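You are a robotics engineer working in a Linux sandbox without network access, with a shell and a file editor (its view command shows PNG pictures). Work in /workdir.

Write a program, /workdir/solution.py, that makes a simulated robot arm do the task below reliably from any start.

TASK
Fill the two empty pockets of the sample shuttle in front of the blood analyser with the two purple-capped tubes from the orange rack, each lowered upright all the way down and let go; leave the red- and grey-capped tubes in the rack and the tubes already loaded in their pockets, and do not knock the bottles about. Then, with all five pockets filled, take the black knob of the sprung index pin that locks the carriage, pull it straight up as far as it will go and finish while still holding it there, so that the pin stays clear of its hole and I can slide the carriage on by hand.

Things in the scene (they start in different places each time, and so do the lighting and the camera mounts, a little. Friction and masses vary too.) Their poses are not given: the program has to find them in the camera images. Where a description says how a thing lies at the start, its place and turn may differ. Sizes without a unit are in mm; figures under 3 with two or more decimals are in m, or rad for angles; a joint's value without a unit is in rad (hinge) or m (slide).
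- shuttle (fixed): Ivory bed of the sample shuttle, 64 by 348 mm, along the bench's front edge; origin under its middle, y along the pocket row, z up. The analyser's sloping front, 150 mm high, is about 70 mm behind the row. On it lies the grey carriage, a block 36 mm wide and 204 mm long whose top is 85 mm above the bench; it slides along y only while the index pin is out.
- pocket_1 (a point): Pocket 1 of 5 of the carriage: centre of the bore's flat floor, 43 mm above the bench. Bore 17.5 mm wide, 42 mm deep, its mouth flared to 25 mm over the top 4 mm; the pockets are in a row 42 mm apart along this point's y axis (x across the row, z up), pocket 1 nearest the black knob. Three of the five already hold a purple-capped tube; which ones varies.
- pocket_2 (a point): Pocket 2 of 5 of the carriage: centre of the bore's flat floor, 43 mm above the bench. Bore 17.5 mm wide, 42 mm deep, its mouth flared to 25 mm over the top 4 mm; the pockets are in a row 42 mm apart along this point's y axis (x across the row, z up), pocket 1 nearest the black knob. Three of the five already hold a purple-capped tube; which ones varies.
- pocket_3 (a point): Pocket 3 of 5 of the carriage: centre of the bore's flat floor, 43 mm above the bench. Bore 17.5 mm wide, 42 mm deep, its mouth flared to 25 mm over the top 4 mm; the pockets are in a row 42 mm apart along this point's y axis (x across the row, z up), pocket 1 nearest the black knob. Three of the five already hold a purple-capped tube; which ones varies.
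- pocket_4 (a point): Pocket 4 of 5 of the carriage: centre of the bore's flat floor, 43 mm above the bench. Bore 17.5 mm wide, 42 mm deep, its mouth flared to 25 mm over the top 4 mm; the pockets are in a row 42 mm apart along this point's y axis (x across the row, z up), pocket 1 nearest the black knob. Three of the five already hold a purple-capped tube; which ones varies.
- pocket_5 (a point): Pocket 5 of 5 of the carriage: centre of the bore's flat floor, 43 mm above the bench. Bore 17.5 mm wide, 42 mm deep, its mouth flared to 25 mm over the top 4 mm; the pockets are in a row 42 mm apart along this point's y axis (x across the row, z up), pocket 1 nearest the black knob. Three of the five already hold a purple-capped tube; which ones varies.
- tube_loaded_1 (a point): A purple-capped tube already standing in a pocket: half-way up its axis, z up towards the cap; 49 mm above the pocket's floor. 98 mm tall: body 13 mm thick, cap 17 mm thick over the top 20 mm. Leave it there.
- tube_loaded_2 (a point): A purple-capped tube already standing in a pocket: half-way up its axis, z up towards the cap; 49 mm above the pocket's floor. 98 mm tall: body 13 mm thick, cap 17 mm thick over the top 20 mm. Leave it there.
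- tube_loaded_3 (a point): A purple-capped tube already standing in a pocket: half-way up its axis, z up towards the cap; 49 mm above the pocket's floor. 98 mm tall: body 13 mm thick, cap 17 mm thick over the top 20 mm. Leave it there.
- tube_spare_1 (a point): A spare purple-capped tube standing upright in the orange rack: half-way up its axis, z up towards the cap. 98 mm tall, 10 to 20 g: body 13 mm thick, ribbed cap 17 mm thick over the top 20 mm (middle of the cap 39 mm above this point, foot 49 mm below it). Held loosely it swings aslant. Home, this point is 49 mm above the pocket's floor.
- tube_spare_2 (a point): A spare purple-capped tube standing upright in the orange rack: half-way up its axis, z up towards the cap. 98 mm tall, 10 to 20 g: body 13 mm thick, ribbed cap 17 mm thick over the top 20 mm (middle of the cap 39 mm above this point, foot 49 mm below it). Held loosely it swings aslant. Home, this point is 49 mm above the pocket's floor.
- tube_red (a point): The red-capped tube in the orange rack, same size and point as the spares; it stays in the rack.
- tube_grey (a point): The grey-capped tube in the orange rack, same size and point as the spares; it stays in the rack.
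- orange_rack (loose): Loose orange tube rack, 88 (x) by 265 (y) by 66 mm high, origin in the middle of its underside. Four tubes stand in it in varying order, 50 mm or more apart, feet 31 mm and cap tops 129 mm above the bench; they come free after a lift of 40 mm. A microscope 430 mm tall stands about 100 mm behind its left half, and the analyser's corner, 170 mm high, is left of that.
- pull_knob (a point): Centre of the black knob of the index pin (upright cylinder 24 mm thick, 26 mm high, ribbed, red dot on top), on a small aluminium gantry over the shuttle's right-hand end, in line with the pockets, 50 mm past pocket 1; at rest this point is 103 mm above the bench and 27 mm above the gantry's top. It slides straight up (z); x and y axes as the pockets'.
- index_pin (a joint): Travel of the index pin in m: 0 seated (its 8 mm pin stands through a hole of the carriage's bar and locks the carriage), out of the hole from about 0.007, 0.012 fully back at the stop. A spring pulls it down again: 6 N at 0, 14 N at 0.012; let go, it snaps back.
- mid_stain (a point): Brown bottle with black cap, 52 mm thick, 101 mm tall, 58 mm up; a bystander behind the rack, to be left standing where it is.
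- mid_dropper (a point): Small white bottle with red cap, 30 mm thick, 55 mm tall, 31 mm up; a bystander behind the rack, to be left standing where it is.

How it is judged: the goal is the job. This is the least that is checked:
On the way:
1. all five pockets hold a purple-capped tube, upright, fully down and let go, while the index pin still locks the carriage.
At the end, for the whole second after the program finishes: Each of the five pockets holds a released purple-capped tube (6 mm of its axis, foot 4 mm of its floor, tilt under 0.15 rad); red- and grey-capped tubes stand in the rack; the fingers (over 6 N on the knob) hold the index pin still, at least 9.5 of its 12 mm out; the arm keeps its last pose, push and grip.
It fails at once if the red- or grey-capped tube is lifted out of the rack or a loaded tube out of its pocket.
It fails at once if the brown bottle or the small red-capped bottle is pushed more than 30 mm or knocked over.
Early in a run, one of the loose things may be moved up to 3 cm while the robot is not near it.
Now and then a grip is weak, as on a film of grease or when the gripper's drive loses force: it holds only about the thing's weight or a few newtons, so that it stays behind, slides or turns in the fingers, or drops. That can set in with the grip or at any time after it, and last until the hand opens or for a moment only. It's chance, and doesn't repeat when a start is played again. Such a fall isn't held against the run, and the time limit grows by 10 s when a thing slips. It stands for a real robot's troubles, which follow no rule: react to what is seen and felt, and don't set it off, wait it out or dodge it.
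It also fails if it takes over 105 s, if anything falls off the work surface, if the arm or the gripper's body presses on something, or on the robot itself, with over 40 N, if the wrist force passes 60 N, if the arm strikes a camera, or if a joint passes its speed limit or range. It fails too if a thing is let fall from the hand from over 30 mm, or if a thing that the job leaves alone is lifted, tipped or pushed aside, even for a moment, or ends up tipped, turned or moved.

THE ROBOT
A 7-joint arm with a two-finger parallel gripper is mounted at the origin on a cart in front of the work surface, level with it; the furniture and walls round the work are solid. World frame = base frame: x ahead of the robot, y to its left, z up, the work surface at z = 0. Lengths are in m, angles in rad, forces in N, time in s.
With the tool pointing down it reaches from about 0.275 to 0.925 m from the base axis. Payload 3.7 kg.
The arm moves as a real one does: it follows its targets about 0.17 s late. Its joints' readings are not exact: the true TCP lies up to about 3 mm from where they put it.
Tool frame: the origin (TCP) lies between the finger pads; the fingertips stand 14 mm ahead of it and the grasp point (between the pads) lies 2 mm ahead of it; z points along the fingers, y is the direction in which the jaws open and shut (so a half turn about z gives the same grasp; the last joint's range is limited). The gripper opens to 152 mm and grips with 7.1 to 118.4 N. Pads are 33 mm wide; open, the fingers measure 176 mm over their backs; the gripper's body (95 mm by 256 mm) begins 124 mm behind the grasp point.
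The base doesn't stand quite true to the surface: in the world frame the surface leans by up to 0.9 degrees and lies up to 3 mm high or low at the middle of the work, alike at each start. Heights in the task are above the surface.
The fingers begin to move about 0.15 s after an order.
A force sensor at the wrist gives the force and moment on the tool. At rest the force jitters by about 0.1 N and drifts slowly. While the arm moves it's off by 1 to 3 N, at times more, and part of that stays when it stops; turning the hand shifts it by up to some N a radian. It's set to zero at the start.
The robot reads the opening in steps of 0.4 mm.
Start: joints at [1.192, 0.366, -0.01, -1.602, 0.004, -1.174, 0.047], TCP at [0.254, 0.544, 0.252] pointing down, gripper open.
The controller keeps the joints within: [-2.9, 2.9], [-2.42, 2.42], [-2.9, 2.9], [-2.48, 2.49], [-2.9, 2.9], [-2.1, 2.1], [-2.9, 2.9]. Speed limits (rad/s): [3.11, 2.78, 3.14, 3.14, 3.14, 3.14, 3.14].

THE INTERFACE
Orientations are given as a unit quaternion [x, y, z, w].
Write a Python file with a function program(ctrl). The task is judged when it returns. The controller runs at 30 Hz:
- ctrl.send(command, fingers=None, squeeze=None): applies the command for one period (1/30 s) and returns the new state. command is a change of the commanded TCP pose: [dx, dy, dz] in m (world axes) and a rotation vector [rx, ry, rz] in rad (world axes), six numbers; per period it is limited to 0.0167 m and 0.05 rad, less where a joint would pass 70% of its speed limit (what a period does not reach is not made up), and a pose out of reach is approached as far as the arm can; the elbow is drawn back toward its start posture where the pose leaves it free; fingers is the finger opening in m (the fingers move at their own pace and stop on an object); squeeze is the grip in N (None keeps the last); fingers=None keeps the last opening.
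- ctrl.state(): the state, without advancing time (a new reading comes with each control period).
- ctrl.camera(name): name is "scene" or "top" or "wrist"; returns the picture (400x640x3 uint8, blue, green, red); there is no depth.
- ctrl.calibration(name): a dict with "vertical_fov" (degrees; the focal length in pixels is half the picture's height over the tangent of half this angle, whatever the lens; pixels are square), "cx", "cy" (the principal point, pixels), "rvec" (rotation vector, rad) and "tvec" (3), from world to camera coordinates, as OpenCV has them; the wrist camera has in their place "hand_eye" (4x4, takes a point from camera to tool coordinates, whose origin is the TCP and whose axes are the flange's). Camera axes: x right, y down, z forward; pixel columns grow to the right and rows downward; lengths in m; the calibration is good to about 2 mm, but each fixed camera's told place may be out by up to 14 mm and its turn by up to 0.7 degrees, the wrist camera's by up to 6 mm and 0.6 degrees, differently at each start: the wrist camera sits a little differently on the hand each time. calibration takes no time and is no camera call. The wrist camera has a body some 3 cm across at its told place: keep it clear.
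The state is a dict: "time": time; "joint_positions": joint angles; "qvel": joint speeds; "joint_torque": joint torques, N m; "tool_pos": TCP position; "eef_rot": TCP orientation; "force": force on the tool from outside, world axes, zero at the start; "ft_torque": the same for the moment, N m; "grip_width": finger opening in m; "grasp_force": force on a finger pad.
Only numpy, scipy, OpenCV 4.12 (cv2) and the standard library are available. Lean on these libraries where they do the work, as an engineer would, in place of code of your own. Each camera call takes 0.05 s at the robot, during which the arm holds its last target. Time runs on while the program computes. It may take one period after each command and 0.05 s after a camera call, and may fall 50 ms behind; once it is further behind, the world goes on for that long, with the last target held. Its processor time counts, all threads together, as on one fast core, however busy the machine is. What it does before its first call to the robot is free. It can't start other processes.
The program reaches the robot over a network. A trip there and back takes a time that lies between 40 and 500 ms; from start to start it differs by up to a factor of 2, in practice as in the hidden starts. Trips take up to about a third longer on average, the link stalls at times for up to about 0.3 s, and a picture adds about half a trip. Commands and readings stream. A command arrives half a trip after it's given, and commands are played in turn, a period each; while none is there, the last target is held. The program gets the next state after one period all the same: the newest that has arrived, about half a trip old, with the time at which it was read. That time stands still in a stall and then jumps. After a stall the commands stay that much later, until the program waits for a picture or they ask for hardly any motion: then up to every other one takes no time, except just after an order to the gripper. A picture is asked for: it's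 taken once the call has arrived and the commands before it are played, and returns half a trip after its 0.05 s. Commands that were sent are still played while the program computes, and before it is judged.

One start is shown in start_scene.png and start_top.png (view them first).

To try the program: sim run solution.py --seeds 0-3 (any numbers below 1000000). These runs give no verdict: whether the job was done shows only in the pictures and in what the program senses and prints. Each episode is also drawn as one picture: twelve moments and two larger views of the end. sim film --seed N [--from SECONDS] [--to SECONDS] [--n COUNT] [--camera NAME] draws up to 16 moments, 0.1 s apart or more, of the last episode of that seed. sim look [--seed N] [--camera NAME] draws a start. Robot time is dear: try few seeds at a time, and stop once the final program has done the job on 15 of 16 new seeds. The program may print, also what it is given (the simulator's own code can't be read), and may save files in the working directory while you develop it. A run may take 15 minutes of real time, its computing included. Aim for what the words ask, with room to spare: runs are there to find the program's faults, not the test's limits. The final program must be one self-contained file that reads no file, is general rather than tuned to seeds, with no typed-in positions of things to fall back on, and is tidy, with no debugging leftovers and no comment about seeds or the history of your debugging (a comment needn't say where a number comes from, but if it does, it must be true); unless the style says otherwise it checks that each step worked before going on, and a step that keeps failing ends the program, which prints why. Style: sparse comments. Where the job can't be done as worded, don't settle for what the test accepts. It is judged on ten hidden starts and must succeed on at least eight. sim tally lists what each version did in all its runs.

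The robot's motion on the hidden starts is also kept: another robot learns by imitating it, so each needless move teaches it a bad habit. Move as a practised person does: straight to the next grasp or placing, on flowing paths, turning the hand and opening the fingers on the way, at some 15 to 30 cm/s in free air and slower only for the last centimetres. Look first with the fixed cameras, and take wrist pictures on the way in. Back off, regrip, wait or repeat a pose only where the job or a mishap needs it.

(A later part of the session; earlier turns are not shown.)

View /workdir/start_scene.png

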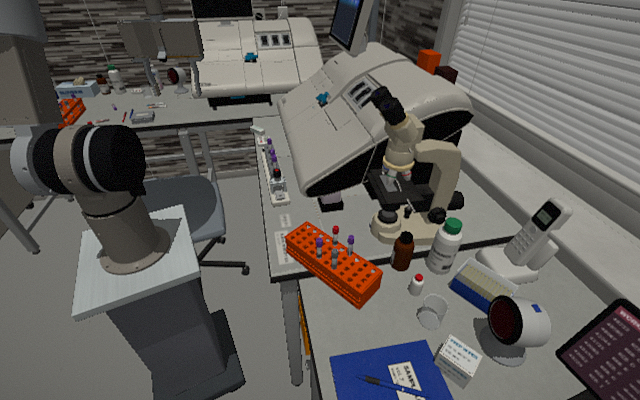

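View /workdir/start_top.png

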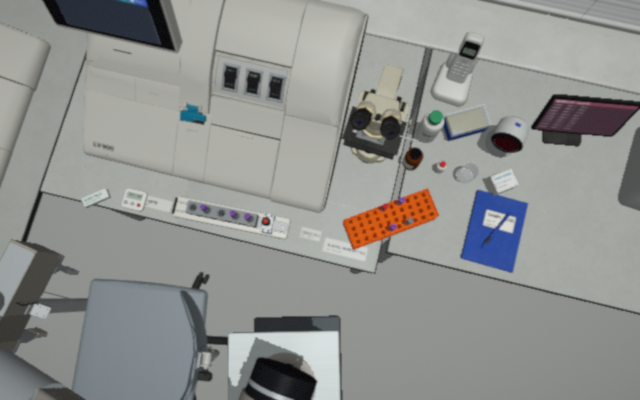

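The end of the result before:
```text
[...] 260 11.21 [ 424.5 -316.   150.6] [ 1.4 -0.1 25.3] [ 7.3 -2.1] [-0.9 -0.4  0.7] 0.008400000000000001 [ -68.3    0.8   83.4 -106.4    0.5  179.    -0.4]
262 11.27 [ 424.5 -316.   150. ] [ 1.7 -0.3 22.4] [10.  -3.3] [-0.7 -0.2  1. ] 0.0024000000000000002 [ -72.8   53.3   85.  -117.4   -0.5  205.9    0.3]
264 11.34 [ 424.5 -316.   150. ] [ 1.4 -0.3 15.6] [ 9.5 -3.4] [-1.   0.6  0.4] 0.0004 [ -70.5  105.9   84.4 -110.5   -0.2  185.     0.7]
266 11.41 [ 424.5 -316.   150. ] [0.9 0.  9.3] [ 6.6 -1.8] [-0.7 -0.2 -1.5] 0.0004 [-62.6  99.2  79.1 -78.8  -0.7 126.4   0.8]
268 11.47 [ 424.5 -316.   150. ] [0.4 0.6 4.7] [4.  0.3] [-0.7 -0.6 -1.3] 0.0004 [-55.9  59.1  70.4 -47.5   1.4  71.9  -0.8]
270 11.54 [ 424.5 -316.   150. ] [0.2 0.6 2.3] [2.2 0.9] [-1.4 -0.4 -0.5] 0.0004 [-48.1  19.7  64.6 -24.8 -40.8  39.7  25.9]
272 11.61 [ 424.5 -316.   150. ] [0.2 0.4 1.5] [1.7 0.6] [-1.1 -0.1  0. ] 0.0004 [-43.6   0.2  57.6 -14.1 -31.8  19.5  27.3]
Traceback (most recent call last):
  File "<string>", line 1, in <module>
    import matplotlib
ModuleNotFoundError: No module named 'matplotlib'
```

```bash
cd /workdir; cat > v7.py <<'E'
import pickle,glob,cv2,numpy as np
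np.set_printoptions(precision=3,suppress=True,linewidth=200)
P=[pickle.load(open(f,'rb')) for f in sorted(glob.glob('d/p*.pkl'))]
p=P[0];c=p['ctop']
def back(c,uv,z):
    f=200/np.tan(np.radians(c['vertical_fov'])/2);R=cv2.Rodrigues(c['rvec'])[0];o=-R.T@c['tvec']
    d=R.T@np.array([(uv[0]-c['cx'])/f,(uv[1]-c['cy'])/f,1]);return o+d*(z-o[2])/d[2]
U=np.array([[.966,-.259],[.259,.966]])
g0=cv2.cvtColor(p['top'],cv2.COLOR_BGR2GRAY)
obs=np.array([(.674,-.118),(.682,-.041),(.72,-.11),(.72,-.05),(.76,-.11)])
def clear(t,psi):
    R=np.array([[np.cos(psi),np.sin(psi)],[-np.sin(psi),np.cos(psi)]]);q=(obs-t)@R.T
    b=np.linalg.norm(np.maximum(np.abs(q)-[.0475,.128],0),axis=1); cam=np.linalg.norm(q-[.067,.012],axis=1)-.018
    return min(b.min(),cam.min())-.024
T=[]
for f in sorted(glob.glob('L/top*')):
    im=cv2.imread(f);g=cv2.cvtColor(im,cv2.COLOR_BGR2GRAY)
    r=cv2.matchTemplate(g,g0[30:130,230:345],cv2.TM_CCOEFF_NORMED);_,_,_,l=cv2.minMaxLoc(r);sh=np.array(l)-(230,30)
    r=cv2.matchTemplate(g,g0[135:170,350:410],cv2.TM_CCOEFF_NORMED);_,_,_,l=cv2.minMaxLoc(r);sh=np.array(l)-(350,135)
    h=cv2.cvtColor(im,cv2.COLOR_BGR2HSV)
    n,l,st,ce=cv2.connectedComponentsWithStats(cv2.inRange(h,(128,45,70),(158,255,255)))
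    t=np.array([U@back(c,ce[i]-sh,.125)[:2] for i in range(1,n) if st[i,4]>8 and 340<ce[i,0]<480 and ce[i,1]>150])
    T+=list(t)
T=np.array(T);print(len(T),T.min(0),T.max(0),T.mean(0),T.std(0))
ps=np.radians([-60,-30,0,15,30,45,60,75,90,105,120,-150]);print(np.degrees(ps))
C=np.array([[clear(t,a) for a in ps] for t in T])
for i in np.argsort(C[:,:-1].max(1))[:22]:print(T[i],(C[i]*1e3).astype(int))
print((C<.02).mean(0))
cv2.imwrite('a.png',np.vstack([np.hstack([cv2.resize(q['wrist'][195:320,a:a+170],None,fx=5,fy=3.5,interpolation=cv2.INTER_NEAREST) for a in(70,450)]) for q in P[:4]]))
E
python3 v7.py
```

View /workdir/a.png

```text
120 [ 0.463 -0.291] [ 0.645 -0.085] [ 0.547 -0.203] [0.041 0.041]
[ -60.  -30.    0.   15.   30.   45.   60.   75.   90.  105.  120. -150.]
[ 0.645 -0.149] [-24 -24 -24 -25 -24 -24 -24 -24 -24 -24 -24 -24]
[ 0.625 -0.145] [-24 -24 -22 -29 -24 -17 -23 -24 -24 -24 -24 -15]
[ 0.62  -0.096] [-24 -31 -17 -24 -27 -24 -24 -24 -24 -24 -24 -24]
[ 0.636 -0.167] [-24 -24 -24 -22 -26 -35 -21 -14 -22 -24 -24 -14]
[ 0.613 -0.142] [-24 -24 -28 -36 -20 -11 -20 -24 -24 -24 -24  -6]
[ 0.6   -0.137] [-24 -24 -31 -26  -9  -5 -17 -24 -24 -24 -24   2]
[ 0.583 -0.153] [-24 -10  -8 -12  -2  13   4 -14 -24 -24 -24  24]
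[ 0.594 -0.171] [-24 -24   0 -11 -12   0  14   0 -18 -24 -24  24]
[ 0.6   -0.187] [-24 -24   2   0  -8  -4   9  14  -2 -23 -24  27]
[ 0.591 -0.177] [-24 -24   7  -5  -7   2  18   6 -12 -24 -24  29]
[ 0.579 -0.17 ] [-24 -15   6  -1   1  14  20   3 -19 -24 -24  36]
[ 0.56  -0.085] [-24   8  21  20  10 -14 -24 -24 -24 -22 -24  10]
[ 0.566 -0.157] [-24   2   6   4  13  28  15  -6 -24 -24 -24  41]
[ 0.56  -0.149] [-24   2   9  10  21  31  12 -12 -24 -24 -24  42]
[ 0.563 -0.173] [-24  -2  19  13  17  30  31  10 -16 -24 -24  51]
[ 0.616 -0.222] [-10 -24 -13  11  18   9  10  21  32   9 -10  30]
[ 0.556 -0.148] [-24   5  12  14  25  33  13 -11 -24 -24 -24  45]
[ 0.56  -0.154] [-24   6  10  10  20  34  16  -7 -24 -24 -24  45]
[ 0.598 -0.216] [-24 -24   4  27  17  14  21  34  26   3 -24  43]
[ 0.588 -0.205] [-24 -24  14  21  13  14  25  35  15  -9 -24  46]
[ 0.553 -0.127] [-18   0  12  20  35  20  -3 -24 -24 -24 -18  37]
[ 0.573 -0.185] [-24 -17  23  13  12  21  36  19  -4 -24 -24  49]
[0.642 0.583 0.25  0.175 0.15  0.133 0.183 0.242 0.383 0.6   0.642 0.058]
```

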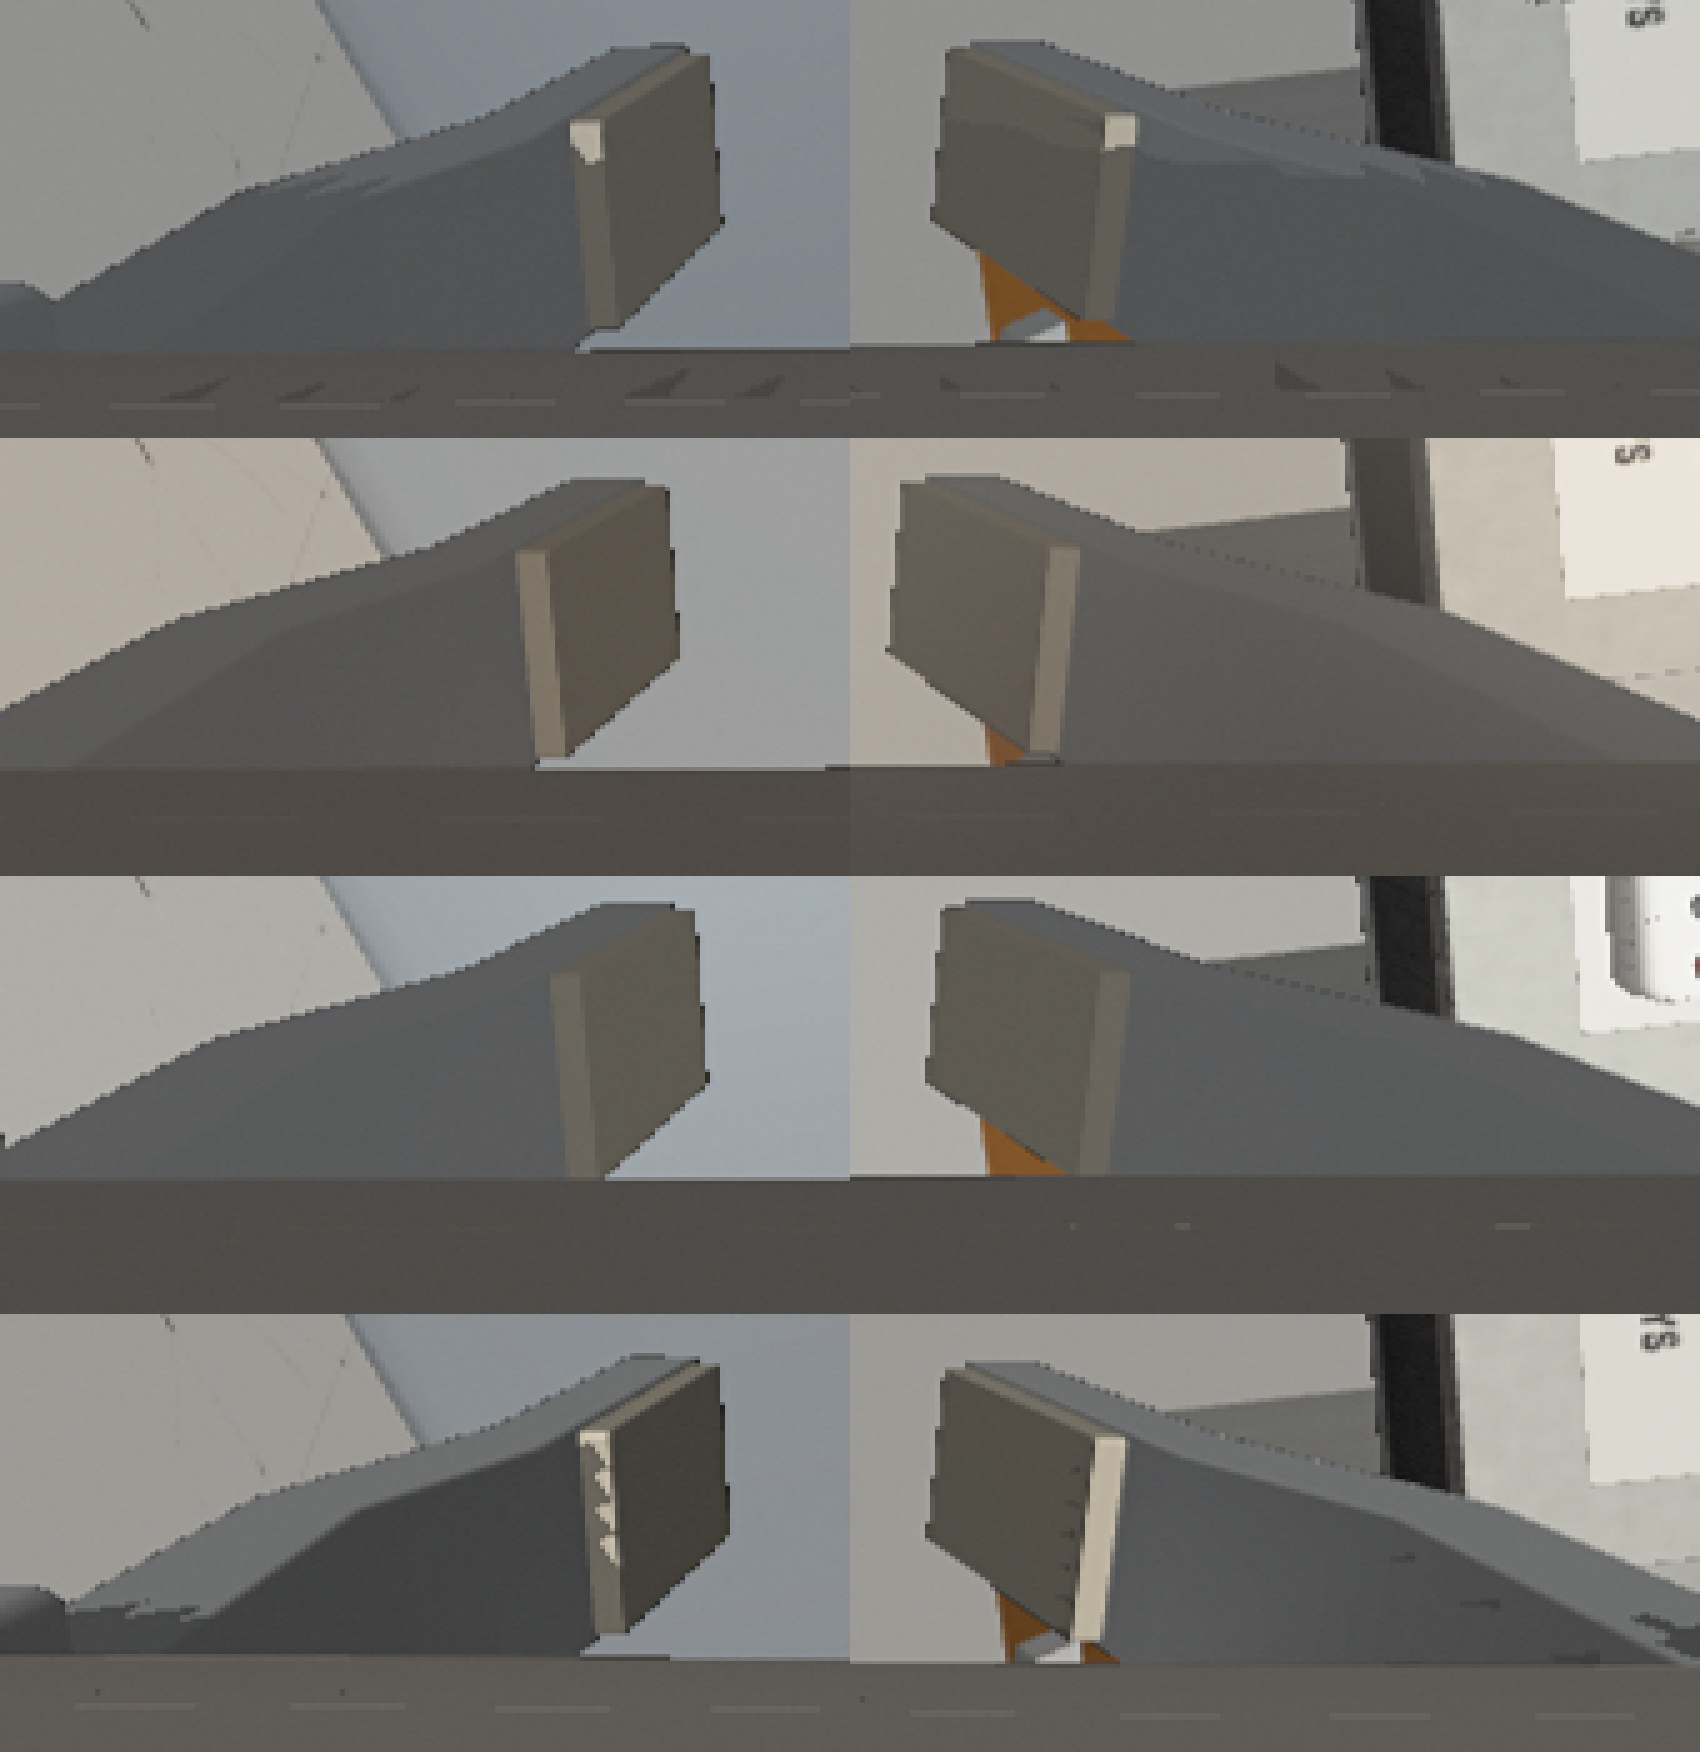

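```bash
cd /workdir; for s in $(seq 100 129) 141 142 143 151 154 156; do f=$(sim look --seed $s --camera wrist | awk '{print $2}'); mv $f L/wr$s.png; done
cat > cal.py <<'E'
import pickle,glob,cv2,numpy as np,time
from scipy.optimize import minimize
from scipy.ndimage import map_coordinates
from scipy.spatial.transform import Rotation as Ro
np.set_printoptions(precision=2,suppress=True,linewidth=200)
P=[pickle.load(open(f,'rb')) for f in sorted(glob.glob('d/p*.pkl'))]
c=P[0]['cwrist'];H=c['hand_eye'];f=200/np.tan(np.radians(c['vertical_fov'])/2)
def edges(w,a,z0,z1,xt):
    E=[]
    for s in(-1,1):
        y=s*w/2
        E+=[((a,y,z1),(-a,y,z1)),((-a,y,z1),(-a,y,z0)),((a,y,z0),(-a,y,z0)),((xt,y+s*.004,.014),(xt,y+s*.011,.014))]
    return np.array(E)
def proj(X,p):
    R=H[:3,:3]@Ro.from_rotvec([0,0,p[3]*.01]).as_matrix();q=(X-H[:3,3]-p[:3]*1e-3)@R
    return q[...,:2]/q[...,2:]*f+(c['cx'],c['cy'])
def fit(im,free=False):
    g=cv2.GaussianBlur(im.astype(np.float32),(0,0),.9);gx=cv2.Sobel(g,-1,1,0)/8;gy=cv2.Sobel(g,-1,0,1)/8
    t=np.linspace(.1,.9,12)[None,:,None]
    def cost(p):
        E=edges(.152,*( (np.r_[p[4:6],14,p[6]]*1e-3) if free else (.015,-.029,.014,.0165)))
        uv=proj(E,p);d=uv[:,1]-uv[:,0];d/=np.linalg.norm(d,axis=1)[:,None]
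        q=(uv[:,:1]*(1-t)+uv[:,1:]*t).astype(np.float32)
        G=cv2.remap(gx,q,None,cv2.INTER_CUBIC)*d[:,1,None,None]-cv2.remap(gy,q,None,cv2.INTER_CUBIC)*d[:,0,None,None]
        return -np.sqrt(np.linalg.norm(G,axis=2)).mean()
    G=[np.array([x,y,z,0.]) for x in np.arange(-6,7,1.5) for y in np.arange(-6,7,1.5) for z in(-4,0,4)]
    if free:G=[np.r_[g_,15,-29,16.5] for g_ in G]
    p=min(G,key=cost);r=minimize(cost,p,method='Nelder-Mead',options=dict(initial_simplex=np.vstack([p,p+np.eye(len(p))*.7]),xatol=.03,fatol=.002))
    return r.x,r.fun
ims=[p['wrist'] for p in P]+[cv2.imread(f) for f in sorted(glob.glob('L/wr*'))]
A=[]
for im in ims:
    t0=time.time();a,s=fit(im,True);A.append(a);print(a,round(s,2),round(time.time()-t0,2))
print(np.mean(A,0),np.std(A,0))
E
python3 cal.py
```

```bash
cd /workdir; cat > v8.py <<'E'
import cv2,glob,numpy as np
def grid(ims,c): return np.vstack([np.hstack(ims[i:i+c]) for i in range(0,len(ims),c)])
o=[]
for s in(102,110,121,127,141,142,151,154,156,135):
    im=cv2.imread('L/top%d.png'%s)[175:265,180:460]
    f=im.astype(float)+8;pur=(np.minimum(f[...,0],f[...,2]*1.3)-f[...,1])/f.mean(2)
    pur=np.minimum(f[...,0]-f[...,1],2.5*(f[...,2]-f[...,1]))/f.mean(2)
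    o.append(cv2.resize(im,None,fx=3.4,fy=2.2,interpolation=cv2.INTER_NEAREST));o.append(cv2.resize(cv2.applyColorMap((pur*400).clip(0,255).astype(np.uint8),cv2.COLORMAP_JET),None,fx=3.4,fy=2.2,interpolation=cv2.INTER_NEAREST))
cv2.imwrite('a.png',grid(o,2))
E
python3 v8.py
```

View /workdir/a.png

```text
[  2.77  -0.04   2.36   0.49  16.35 -29.85  15.53] -5.05 0.06
[  3.33   5.23   2.3    0.37  14.98 -28.99  16.77] -6.1 0.04
[  0.25   1.31   3.89   0.3   15.39 -29.16  16.47] -5.84 0.04
[  4.58  -0.54   0.4   -0.69  15.21 -28.96  16.85] -6.48 0.04
[ -4.49  -0.66  -1.04  -0.44  15.31 -29.56  16.2 ] -6.34 0.04
[ -1.11   1.1   -3.43   0.61  15.15 -29.58  16.25] -6.24 0.04
[  3.27   1.2    1.59  -0.4   15.93 -29.39  16.1 ] -6.18 0.04
[  3.65   0.43   3.06   0.59  14.8  -29.45  16.89] -6.96 0.04
[ -3.28   1.22  -3.96  -0.12  15.78 -29.51  16.06] -5.2 0.04
[  2.87  -1.91   0.87  -0.37  15.39 -29.39  16.76] -6.61 0.03
[  2.56   2.04   2.39  -0.05  15.72 -29.52  16.45] -5.39 0.05
[ -1.12  -3.98   2.4    1.03  15.39 -29.17  16.45] -6.45 0.06
[  0.27   0.76   2.85  -0.27  14.88 -29.8   16.92] -5.84 0.06
[ -0.99   0.07  -1.03   0.71  15.95 -29.14  16.35] -6.66 0.04
[  3.07   1.6   -2.3   -0.44  16.27 -29.33  15.57] -6.28 0.06
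[ -0.79  -5.16   2.18  -0.8   14.28 -29.32  17.35] -6.6 0.06
[  3.76   1.18   4.11   0.49  15.17 -29.12  17.01] -6.07 0.05
[  1.78   0.19   0.86   1.04  15.18 -30.03  16.71] -4.91 0.05
[ -1.47  -2.31   2.71   0.65  15.93 -29.09  15.94] -6.37 0.05
[ -5.63  -0.56   1.96  -0.38  15.48 -29.29  16.3 ] -6.52 0.06
[  1.18   1.01  -2.38   0.1   15.63 -29.6   16.27] -7.05 0.05
[ -4.33   1.64  -4.92  -0.03  15.89 -29.39  15.9 ] -6.44 0.06
[ -4.56   4.05   0.28  -0.76  14.12 -29.39  17.29] -6.4 0.06
[ -2.91   0.34  -4.    -0.08  15.3  -29.29  16.31] -6.03 0.03
[  0.33   2.77  -0.64  -0.74  14.57 -29.28  17.24] -6.78 0.05
[  6.92  -0.89   3.46  -0.74  15.05 -29.65  16.88] -6.61 0.04
[ -1.19   3.99  -0.54  -0.35  14.94 -29.43  16.55] -6.77 0.04
[ -3.38  -2.54   3.57   0.61  15.21 -29.27  16.66] -5.71 0.04
[  1.     0.22  -2.31  -0.44  15.72 -29.22  15.91] -6.24 0.06
[  1.57   1.74   3.27   0.34  14.86 -29.41  16.93] -4.62 0.06
[  2.88   0.69  -1.09   0.69  15.46 -29.36  16.41] -6.5 0.04
[ -0.27  -0.91   1.7   -0.35  15.55 -29.45  16.13] -6.83 0.04
[  1.     2.43   0.73   0.02  14.95 -29.38  16.93] -6.61 0.03
[  1.39   3.56  -1.96   0.32  15.37 -29.73  16.34] -6.28 0.05
[ -4.53  -2.1    1.48  -0.73  15.45 -29.07  16.46] -5.26 0.05
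[  2.98   3.64  -1.02  -0.07  15.24 -29.51  16.69] -6.13 0.06
[  4.62  -0.4    4.84  -0.05  14.9  -29.6   17.27] -5.53 0.04
[  3.7   -0.29   1.8    0.34  15.75 -29.69  15.8 ] -6.37 0.06
[  1.56   0.35  -3.22   0.34  15.13 -29.58  16.22] -5.92 0.05
[  2.21   4.93   3.27   0.22  15.44 -29.76  16.53] -5.03 0.04
[  0.12   3.21   0.51   0.29  15.41 -29.95  16.84] -5.63 0.05
[  3.19  -0.11  -1.2    0.05  14.43 -29.62  17.2 ] -5.08 0.06
[  0.64   0.68   0.57   0.03  15.31 -29.44  16.52] [2.94 2.19 2.5  0.5  0.48 0.25 0.46]
```

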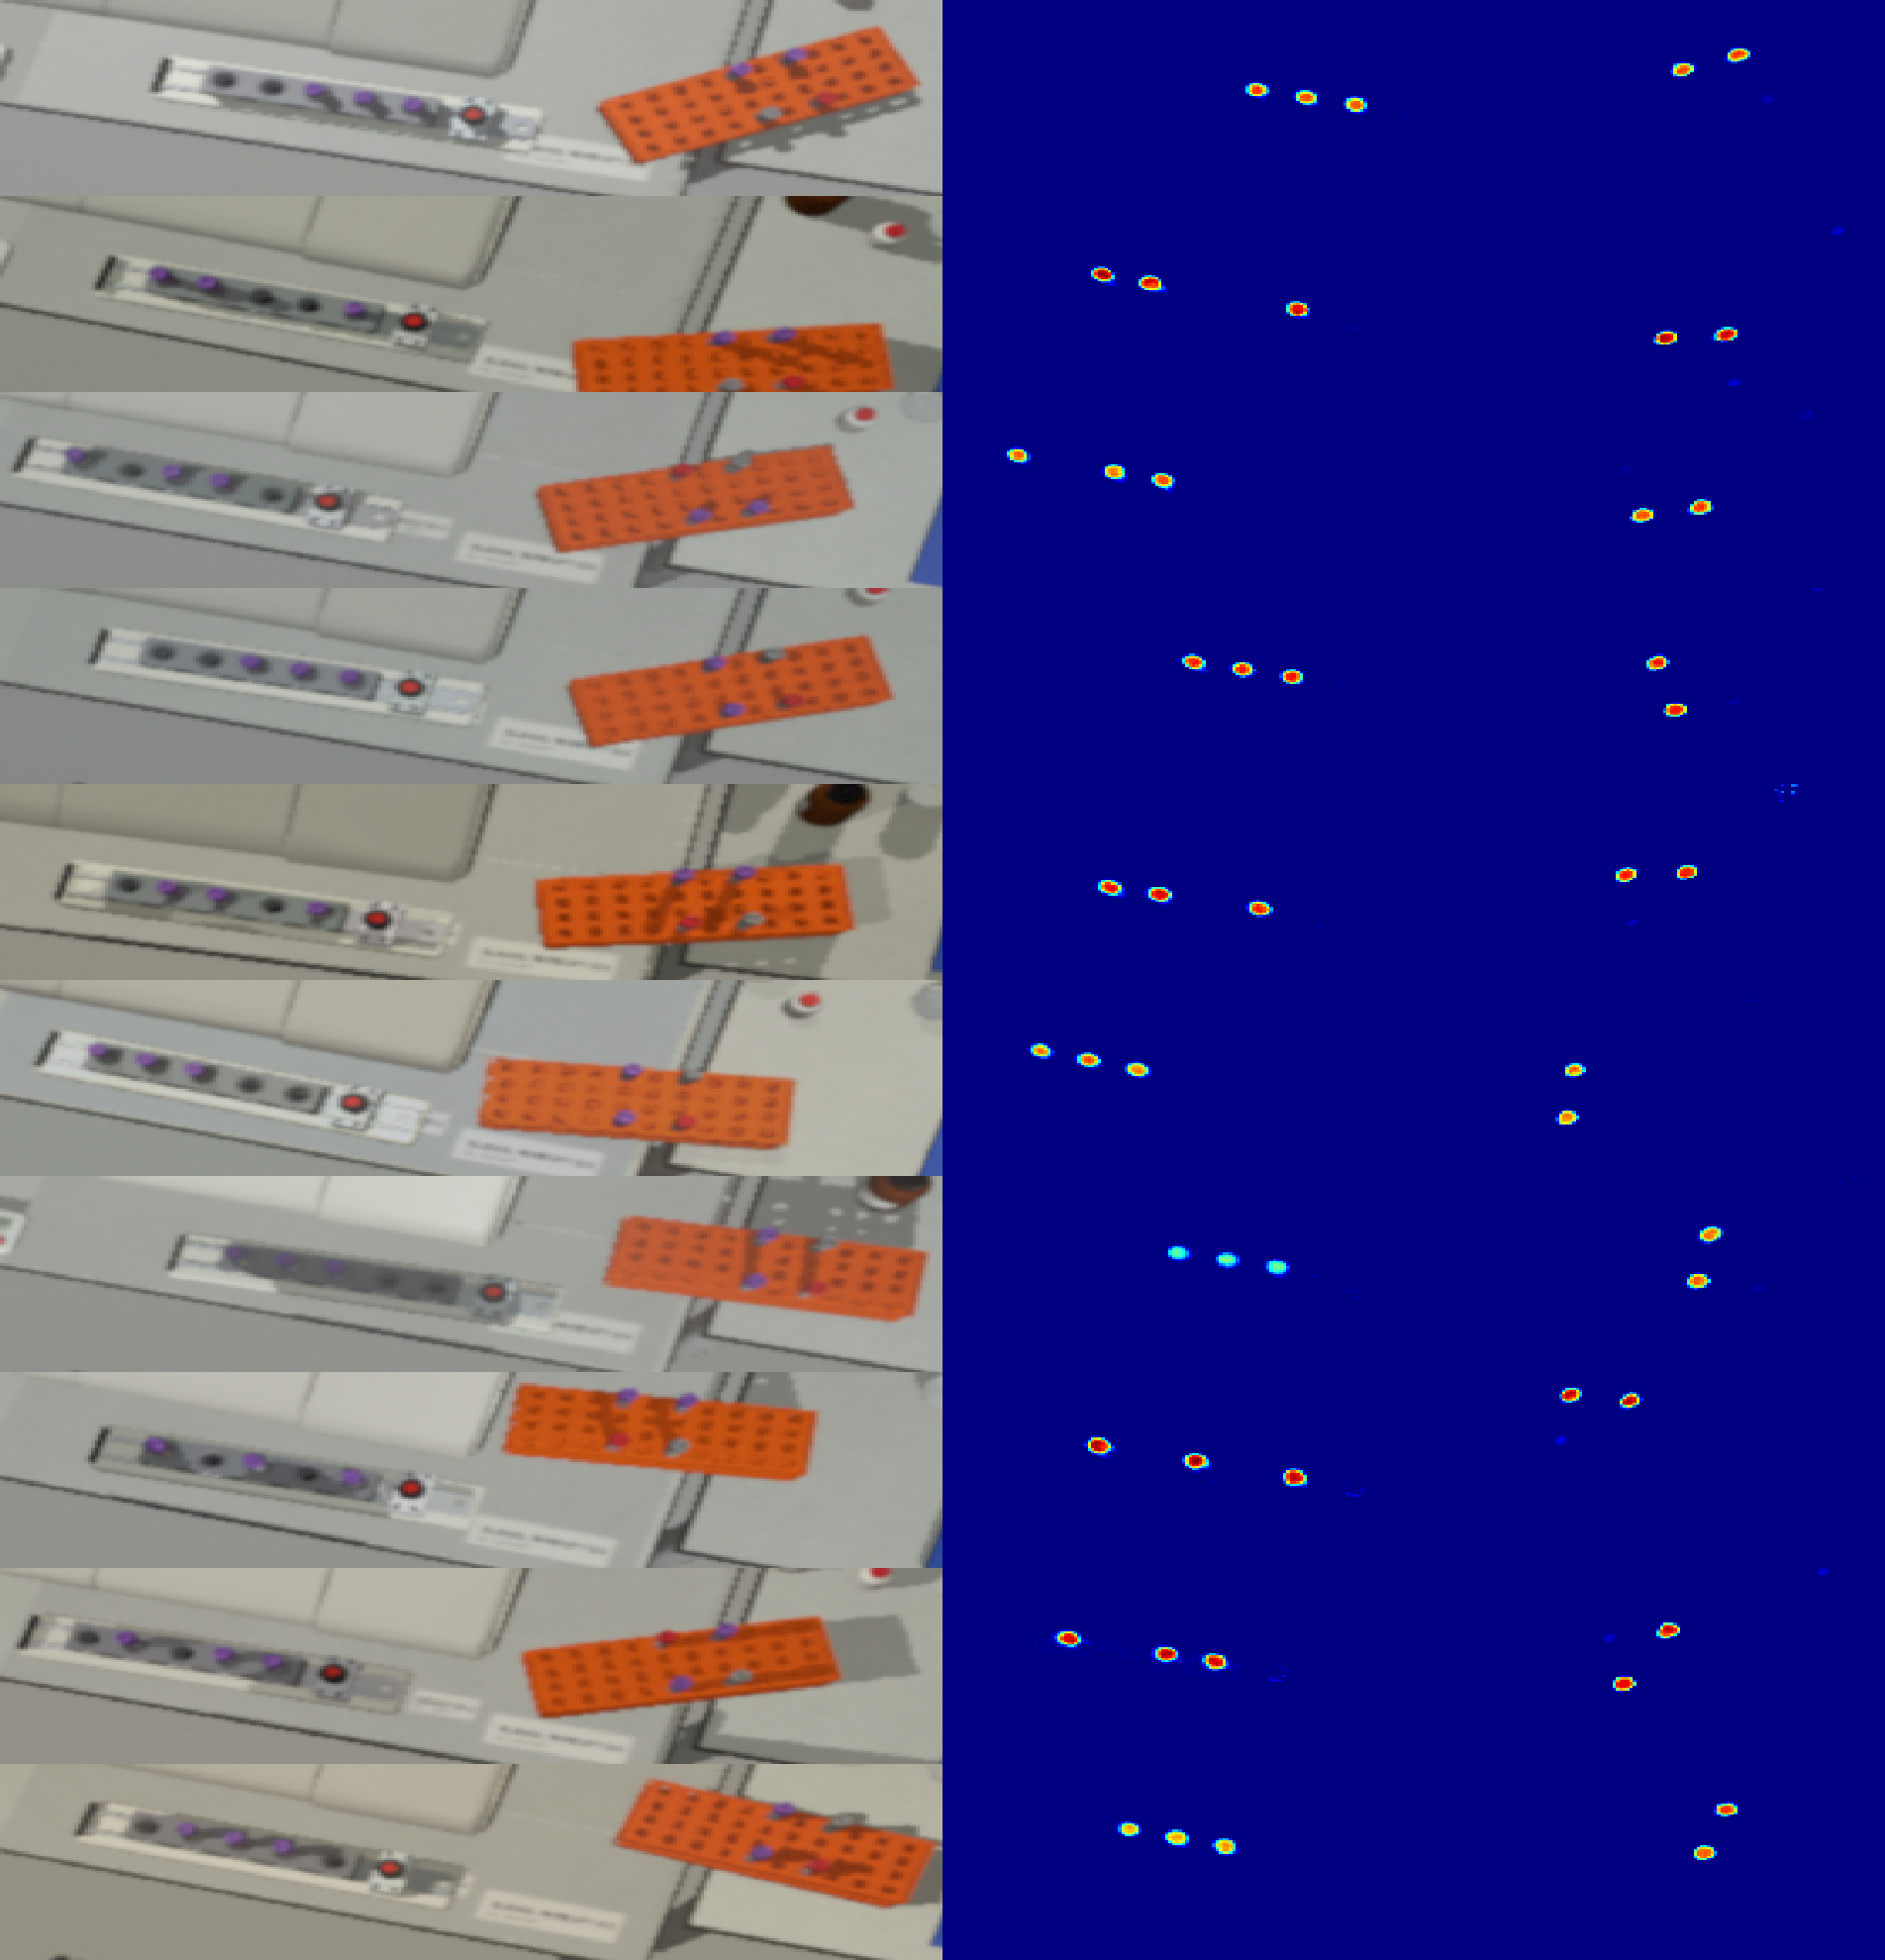

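```bash
cd /workdir; cat > v1.py <<'E'
import itertools, pickle, time
import cv2
import numpy as np
from scipy.optimize import minimize, least_squares
from scipy.spatial.transform import Rotation
DT=1/30; UP=np.array([0,0,1.]); LEAN=np.radians(15)
LOG=[];PICS=[]
def attitude(yaw,lean): return Rotation.from_euler('ZXY',[yaw,np.pi,-lean])
class View:
    def __init__(s,image,cal,rot,origin):
        s.image,s.rot,s.origin=image,rot,origin
        s.f=image.shape[0]/2/np.tan(np.radians(cal['vertical_fov'])/2); s.c=np.array([cal['cx'],cal['cy']])
    def project(s,p):
        q=(p-s.origin)@s.rot; return q[...,:2]/q[...,2:]*s.f+s.c
    def at(s,uv,z):
        d=s.rot@np.append((uv-s.c)/s.f,1); return s.origin+d*(z-s.origin[2])/d[2]
def blobs(m,floor,amin):
    n,l,st,_=cv2.connectedComponentsWithStats((m>floor).astype(np.uint8)); out=[]
    for i in range(1,n):
        if st[i,4]<amin: continue
        x,y,w,h=st[i,:4]; sub=m[y:y+h,x:x+w]*(l[y:y+h,x:x+w]==i)
        v,u=np.nonzero(sub>.5*np.percentile(sub[sub>0],80))
        out.append((np.array([u.mean()+x,v.mean()+y]),len(u)))
    return out
def purple(im):
    b,g,r=cv2.split(im.astype(np.float32)+8); return np.minimum(b-g,2.5*(r-g))*3/(b+g+r)
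def red(im):
    b,g,r=cv2.split(im.astype(np.float32)+8); return (r-np.maximum(g,b)-2*abs(g-b))*3/(b+g+r)
def fit_cam(im,c,w):
    H=c['hand_eye'];E=[]
    a,z0,z1,xt=.0153,-.0294,.014,.0165
    for s in(-1,1):
        y=s*w/2
        E+=[((a,y,z1),(-a,y,z1)),((-a,y,z1),(-a,y,z0)),((a,y,z0),(-a,y,z0)),((xt,y+s*.004,.014),(xt,y+s*.011,.014))]
    E=np.array(E)
    g=cv2.GaussianBlur(im.astype(np.float32),(0,0),.9);gx=cv2.Sobel(g,-1,1,0)/8;gy=cv2.Sobel(g,-1,0,1)/8
    t=np.linspace(.1,.9,12)[None,:,None]
    def mount(p): return H[:3,:3]@Rotation.from_rotvec([0,0,p[3]*.01]).as_matrix(),H[:3,3]+p[:3]*1e-3
    def cost(p):
        uv=View(im,c,*mount(p)).project(E);d=uv[:,1]-uv[:,0];d/=np.linalg.norm(d,axis=1)[:,None]
        q=(uv[:,:1]*(1-t)+uv[:,1:]*t).astype(np.float32)
        G=cv2.remap(gx,q,None,cv2.INTER_CUBIC)*d[:,1,None,None]-cv2.remap(gy,q,None,cv2.INTER_CUBIC)*d[:,0,None,None]
        return -np.sqrt(np.linalg.norm(G,axis=2)).mean()
    G=[np.array([x,y,z,0.]) for x in np.arange(-7.5,8,1.5) for y in np.arange(-7.5,8,1.5) for z in(-4,0,4)]
    p=min(G,key=cost);r=minimize(cost,p,method='Nelder-Mead',options=dict(initial_simplex=np.vstack([p,p+np.eye(4)*.7]),xatol=.03,fatol=.002))
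    print('cam',r.x.round(2),r.fun); return mount(r.x)
class Arm:
    def __init__(s,ctrl):
        s.ctrl=ctrl; s.state=ctrl.state(); s.sent=s.state['tool_pos'].copy(); s.rot=Rotation.from_quat(s.state['eef_rot'])
        x=s.rot.apply([1,0,0]); s.pose=np.r_[s.sent,np.arctan2(x[1],x[0]),0]; s.trim=np.zeros(3); s.tag=''
        s.cal=ctrl.calibration('wrist')
    def step(s,pose,fingers=None,squeeze=None):
        r=attitude(*pose[3:]); p=pose[:3]+s.trim
        s.state=s.ctrl.send(np.r_[p-s.sent,(r*s.rot.inv()).as_rotvec()],fingers,squeeze)
        s.sent,s.rot,s.pose=p,r,np.array(pose); LOG.append((s.tag,s.pose,s.trim.copy(),s.state))
    def path(s,legs,blend=.4):
        P=[s.pose];T=[0]
        for q,v in legs:
            d=q-P[-1]; T.append(T[-1]+max(np.linalg.norm(d[:3])/v,np.linalg.norm(d[3:])/1.1,1e-3));P.append(q)
        n=int(blend/DT); w=np.hanning(n+3)[1:-1]; w/=w.sum()
        t=np.arange(1-n,np.ceil(T[-1]/DT)+n+1)*DT
        return np.stack([np.convolve(np.interp(t,T,c),w,'valid') for c in np.array(P).T],1)
    def move(s,*legs,fingers=None,blend=.45,stop=None):
        for q in s.path(legs,blend):
            s.step(q,fingers)
            if stop and stop(): return True
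    def hold(s,t,**k):
        for _ in range(round(t/DT)): s.step(s.pose,**k)
    def look(s):
        a=s.ctrl.state(); im=s.ctrl.camera('wrist'); b=s.state=s.ctrl.state()
        p=a['tool_pos']*.15+b['tool_pos']*.85; R=Rotation.from_quat([a['eef_rot'],b['eef_rot']]).mean([.15,.85]).as_matrix()
        v=View(im,s.cal,R@s.mount[0],p+R@s.mount[1]); v.tcp=p; v.R=R
        PICS.append((s.tag,im,s.cal,v.rot,v.origin,p,R,a,b)); return v
def run(ctrl):
    arm=Arm(ctrl)
    c=ctrl.calibration('top');R=cv2.Rodrigues(c['rvec'])[0].T; top=View(ctrl.camera('top'),c,R,-R@c['tvec'])
    arm.mount=fit_cam(ctrl.camera('wrist'),arm.cal,.152)
    caps=[top.at(u,.131) for u,a in blobs(purple(top.image),.17,12)]
    best=(1e9,)
    for u,a in blobs(red(top.image),.2,6):
        k=top.at(u,.116)[:2]
        for ids in itertools.combinations(range(len(caps)),3):
            d=np.array([caps[i][:2]-k for i in ids]); e=d.sum(0); e/=np.linalg.norm(e); n=np.clip(np.round((d@e-.05)/.042),0,4)
            err=np.abs(d-np.outer(.05+.042*n,e)).max()
            if err<best[0] and len(set(n))==3: best=(err,k,e,ids,n)
    err,k,e,ids,n=best; print(best)
    spares=[caps[i] for i in range(len(caps)) if i not in ids]; empty=[i for i in range(5) if i not in n]; print(spares,empty)
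    ys=np.arctan2(e[1],e[0])-np.pi; yr=ys-np.radians(60)
    def P(xy,z,y,l=LEAN): return np.r_[xy[:2],z,y,l]
    def servo():
        arm.trim[:2]+=.05*np.clip(arm.pose[:2]-arm.state['tool_pos'][:2],-.002,.002)
    pre=[]
    for t,i in zip(spares,empty):
        arm.tag='torack'; back=np.array([np.cos(yr),np.sin(yr),0])
        arm.move(*pre,(P(t+back*.02,.185,yr),.27),(P(t+back*.01,.17,yr),.1),fingers=.04); arm.hold(.1)
        v=arm.look(); t=min([v.at(u,.119) for u,a in blobs(purple(v.image),.17,100)],key=lambda p:np.linalg.norm(p-t)); print('cap',t)
        arm.tag='down'; arm.move((P(t,.15,yr),.1),(P(t,.116,yr),.08),blend=.3); arm.hold(.2); arm.look()
        arm.tag='close'; arm.hold(.7,fingers=0,squeeze=20); arm.look()
        pk=k+e*(.05+.042*i)
        arm.tag='carry'; arm.move((P(t,.24,yr),.18),(P(pk,.24,ys),.27)); arm.hold(.1); v=arm.look()
        off=[]
        for u,a in blobs(purple(v.image),.17,150):
            p=v.at(u,.131)[:2]; m=min((k+e*(.05+.042*j) for j in n),key=lambda m:np.linalg.norm(m-p))
            if np.linalg.norm(u-v.project(v.tcp))>25 and u[1]>15 and u[1]<190: off.append(p-m)
        print('off',off); pk=pk+np.median(off,0); k=k+np.median(off,0)
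        u=min(blobs(purple(v.image),.17,150),key=lambda b:np.linalg.norm(b[0]-v.project(v.tcp)))[0]; h=v.at(u,v.tcp[2]+.003)-v.tcp; print('held',h)
        pk=pk-h[:2]
        arm.tag='mouth'; arm.move((P(pk,.215,ys),.1),(P(pk,.185,ys),.1),blend=.3); arm.hold(.2); arm.look()
        arm.tag='insert'; f0=arm.state['force'].copy()
        def stop(): servo(); return arm.state['force'][2]-f0[2]>4
        print('contact',arm.move((P(pk,.138,ys),.05),(P(pk,.115,ys),.015),stop=stop),arm.state['tool_pos'])
        arm.hold(.4); arm.look(); arm.tag='open'; arm.hold(.5,fingers=.04)
        pre=[(P(pk,.185,ys),.15)]; n=np.append(n,i)
    arm.tag='toknob'; arm.move(*pre,(P(k,.175,ys,0),.2),fingers=.05); arm.hold(.1); v=arm.look()
    k=min([v.at(u,.116) for u,a in blobs(red(v.image),.2,40)],key=lambda p:np.linalg.norm(p[:2]-k)); print('knob',k)
    arm.move((P(k,.15,ys,0),.1),(P(k,.107,ys,0),.08),blend=.3); arm.hold(.3); arm.look()
    arm.tag='kclose'; arm.hold(.8,fingers=0,squeeze=60); f0=arm.state['force'].copy()
    arm.tag='pull'; arm.move((P(k,.135,ys,0),.012),stop=lambda:f0[2]-arm.state['force'][2]>18); arm.hold(1.5); arm.look()
def program(ctrl):
    try: run(ctrl)
    finally: pickle.dump((LOG,PICS),open('d/r%d.pkl'%(time.time()*100),'wb'))
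E
sim run v1.py --seeds 0-1
```

```text
seed 0: ran (37.24 s)
  peaks (forces smoothed over 0.04 s; joint_speed as a share of its limit): {'wrist_N': 36.44, 'joint_speed': 0.21}
  printed:
    cam [ 3.72 -0.04  2.56  0.51] -4.975168744408733
    (np.float64(0.00034552937774125735), array([0.47281536, 0.02528497]), array([0.24480191, 0.96957312]), (0, 1, 2), array([ 4.,  2., -0.]))
    [array([ 0.48611607, -0.29827339,  0.131     ]), array([ 0.41931659, -0.34099908,  0.131     ])] [1, 3]
    cap [ 0.48114121 -0.30000017  0.119     ]
    off [array([-0.00981463, -0.0003459 ])]
    held [-0.00045243  0.00117188  0.003     ]
    contact True [0.48656966 0.11326499 0.16681058]
    cap [ 0.41716486 -0.34185392  0.119     ]
    off [array([-0.00146728, -0.00409755])]
    held [-0.00070688  0.00014071  0.003     ]
    contact True [0.5052015  0.19134726 0.12173033]
    knob [0.46397952 0.02819293 0.116     ]
seed 1: stopped at 3.91 s: the arm or the gripper's body pressed on something with over 40 N (gripper body/arm wrist3 on microscope_c22) (3.91 s)
  peaks (forces smoothed over 0.04 s; joint_speed as a share of its limit): {'wrist_N': 41.69, 'joint_speed': 0.27}
  printed:
    cam [3.03 5.22 2.07 0.32] -6.115726102512288
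    (np.float64(0.0005451601806624184), array([0.4418016 , 0.00214083]), array([0.26883106, 0.96318734]), (7, 9, 10), array([ 4.,  3., -0.]))
    [array([ 0.71839826, -0.88373063,  0.131     ]), array([ 0.7296802 , -0.96875224,  0.131     ]), array([ 0.71063873, -0.94293181,  0.131     ]), array([ 0.69730414, -0.86475857,  0.131     ]), array([ 0.68522928, -0.91067376,  0.131     ]), array([ 0.68501516, -0.81765254,  0.131     ]), array([ 0.65165769, -0.60439957,  0.131     ]), array([ 0.48488559, -0.31179047,  0.131     ]), array([ 0.42463798, -0.31613791,  0.131     ])] [1, 2]
seed 0 drawn, picture: /workdir/pics/film_10_0.png
seed 1 drawn, picture: /workdir/pics/film_10_1.png
2 run
```

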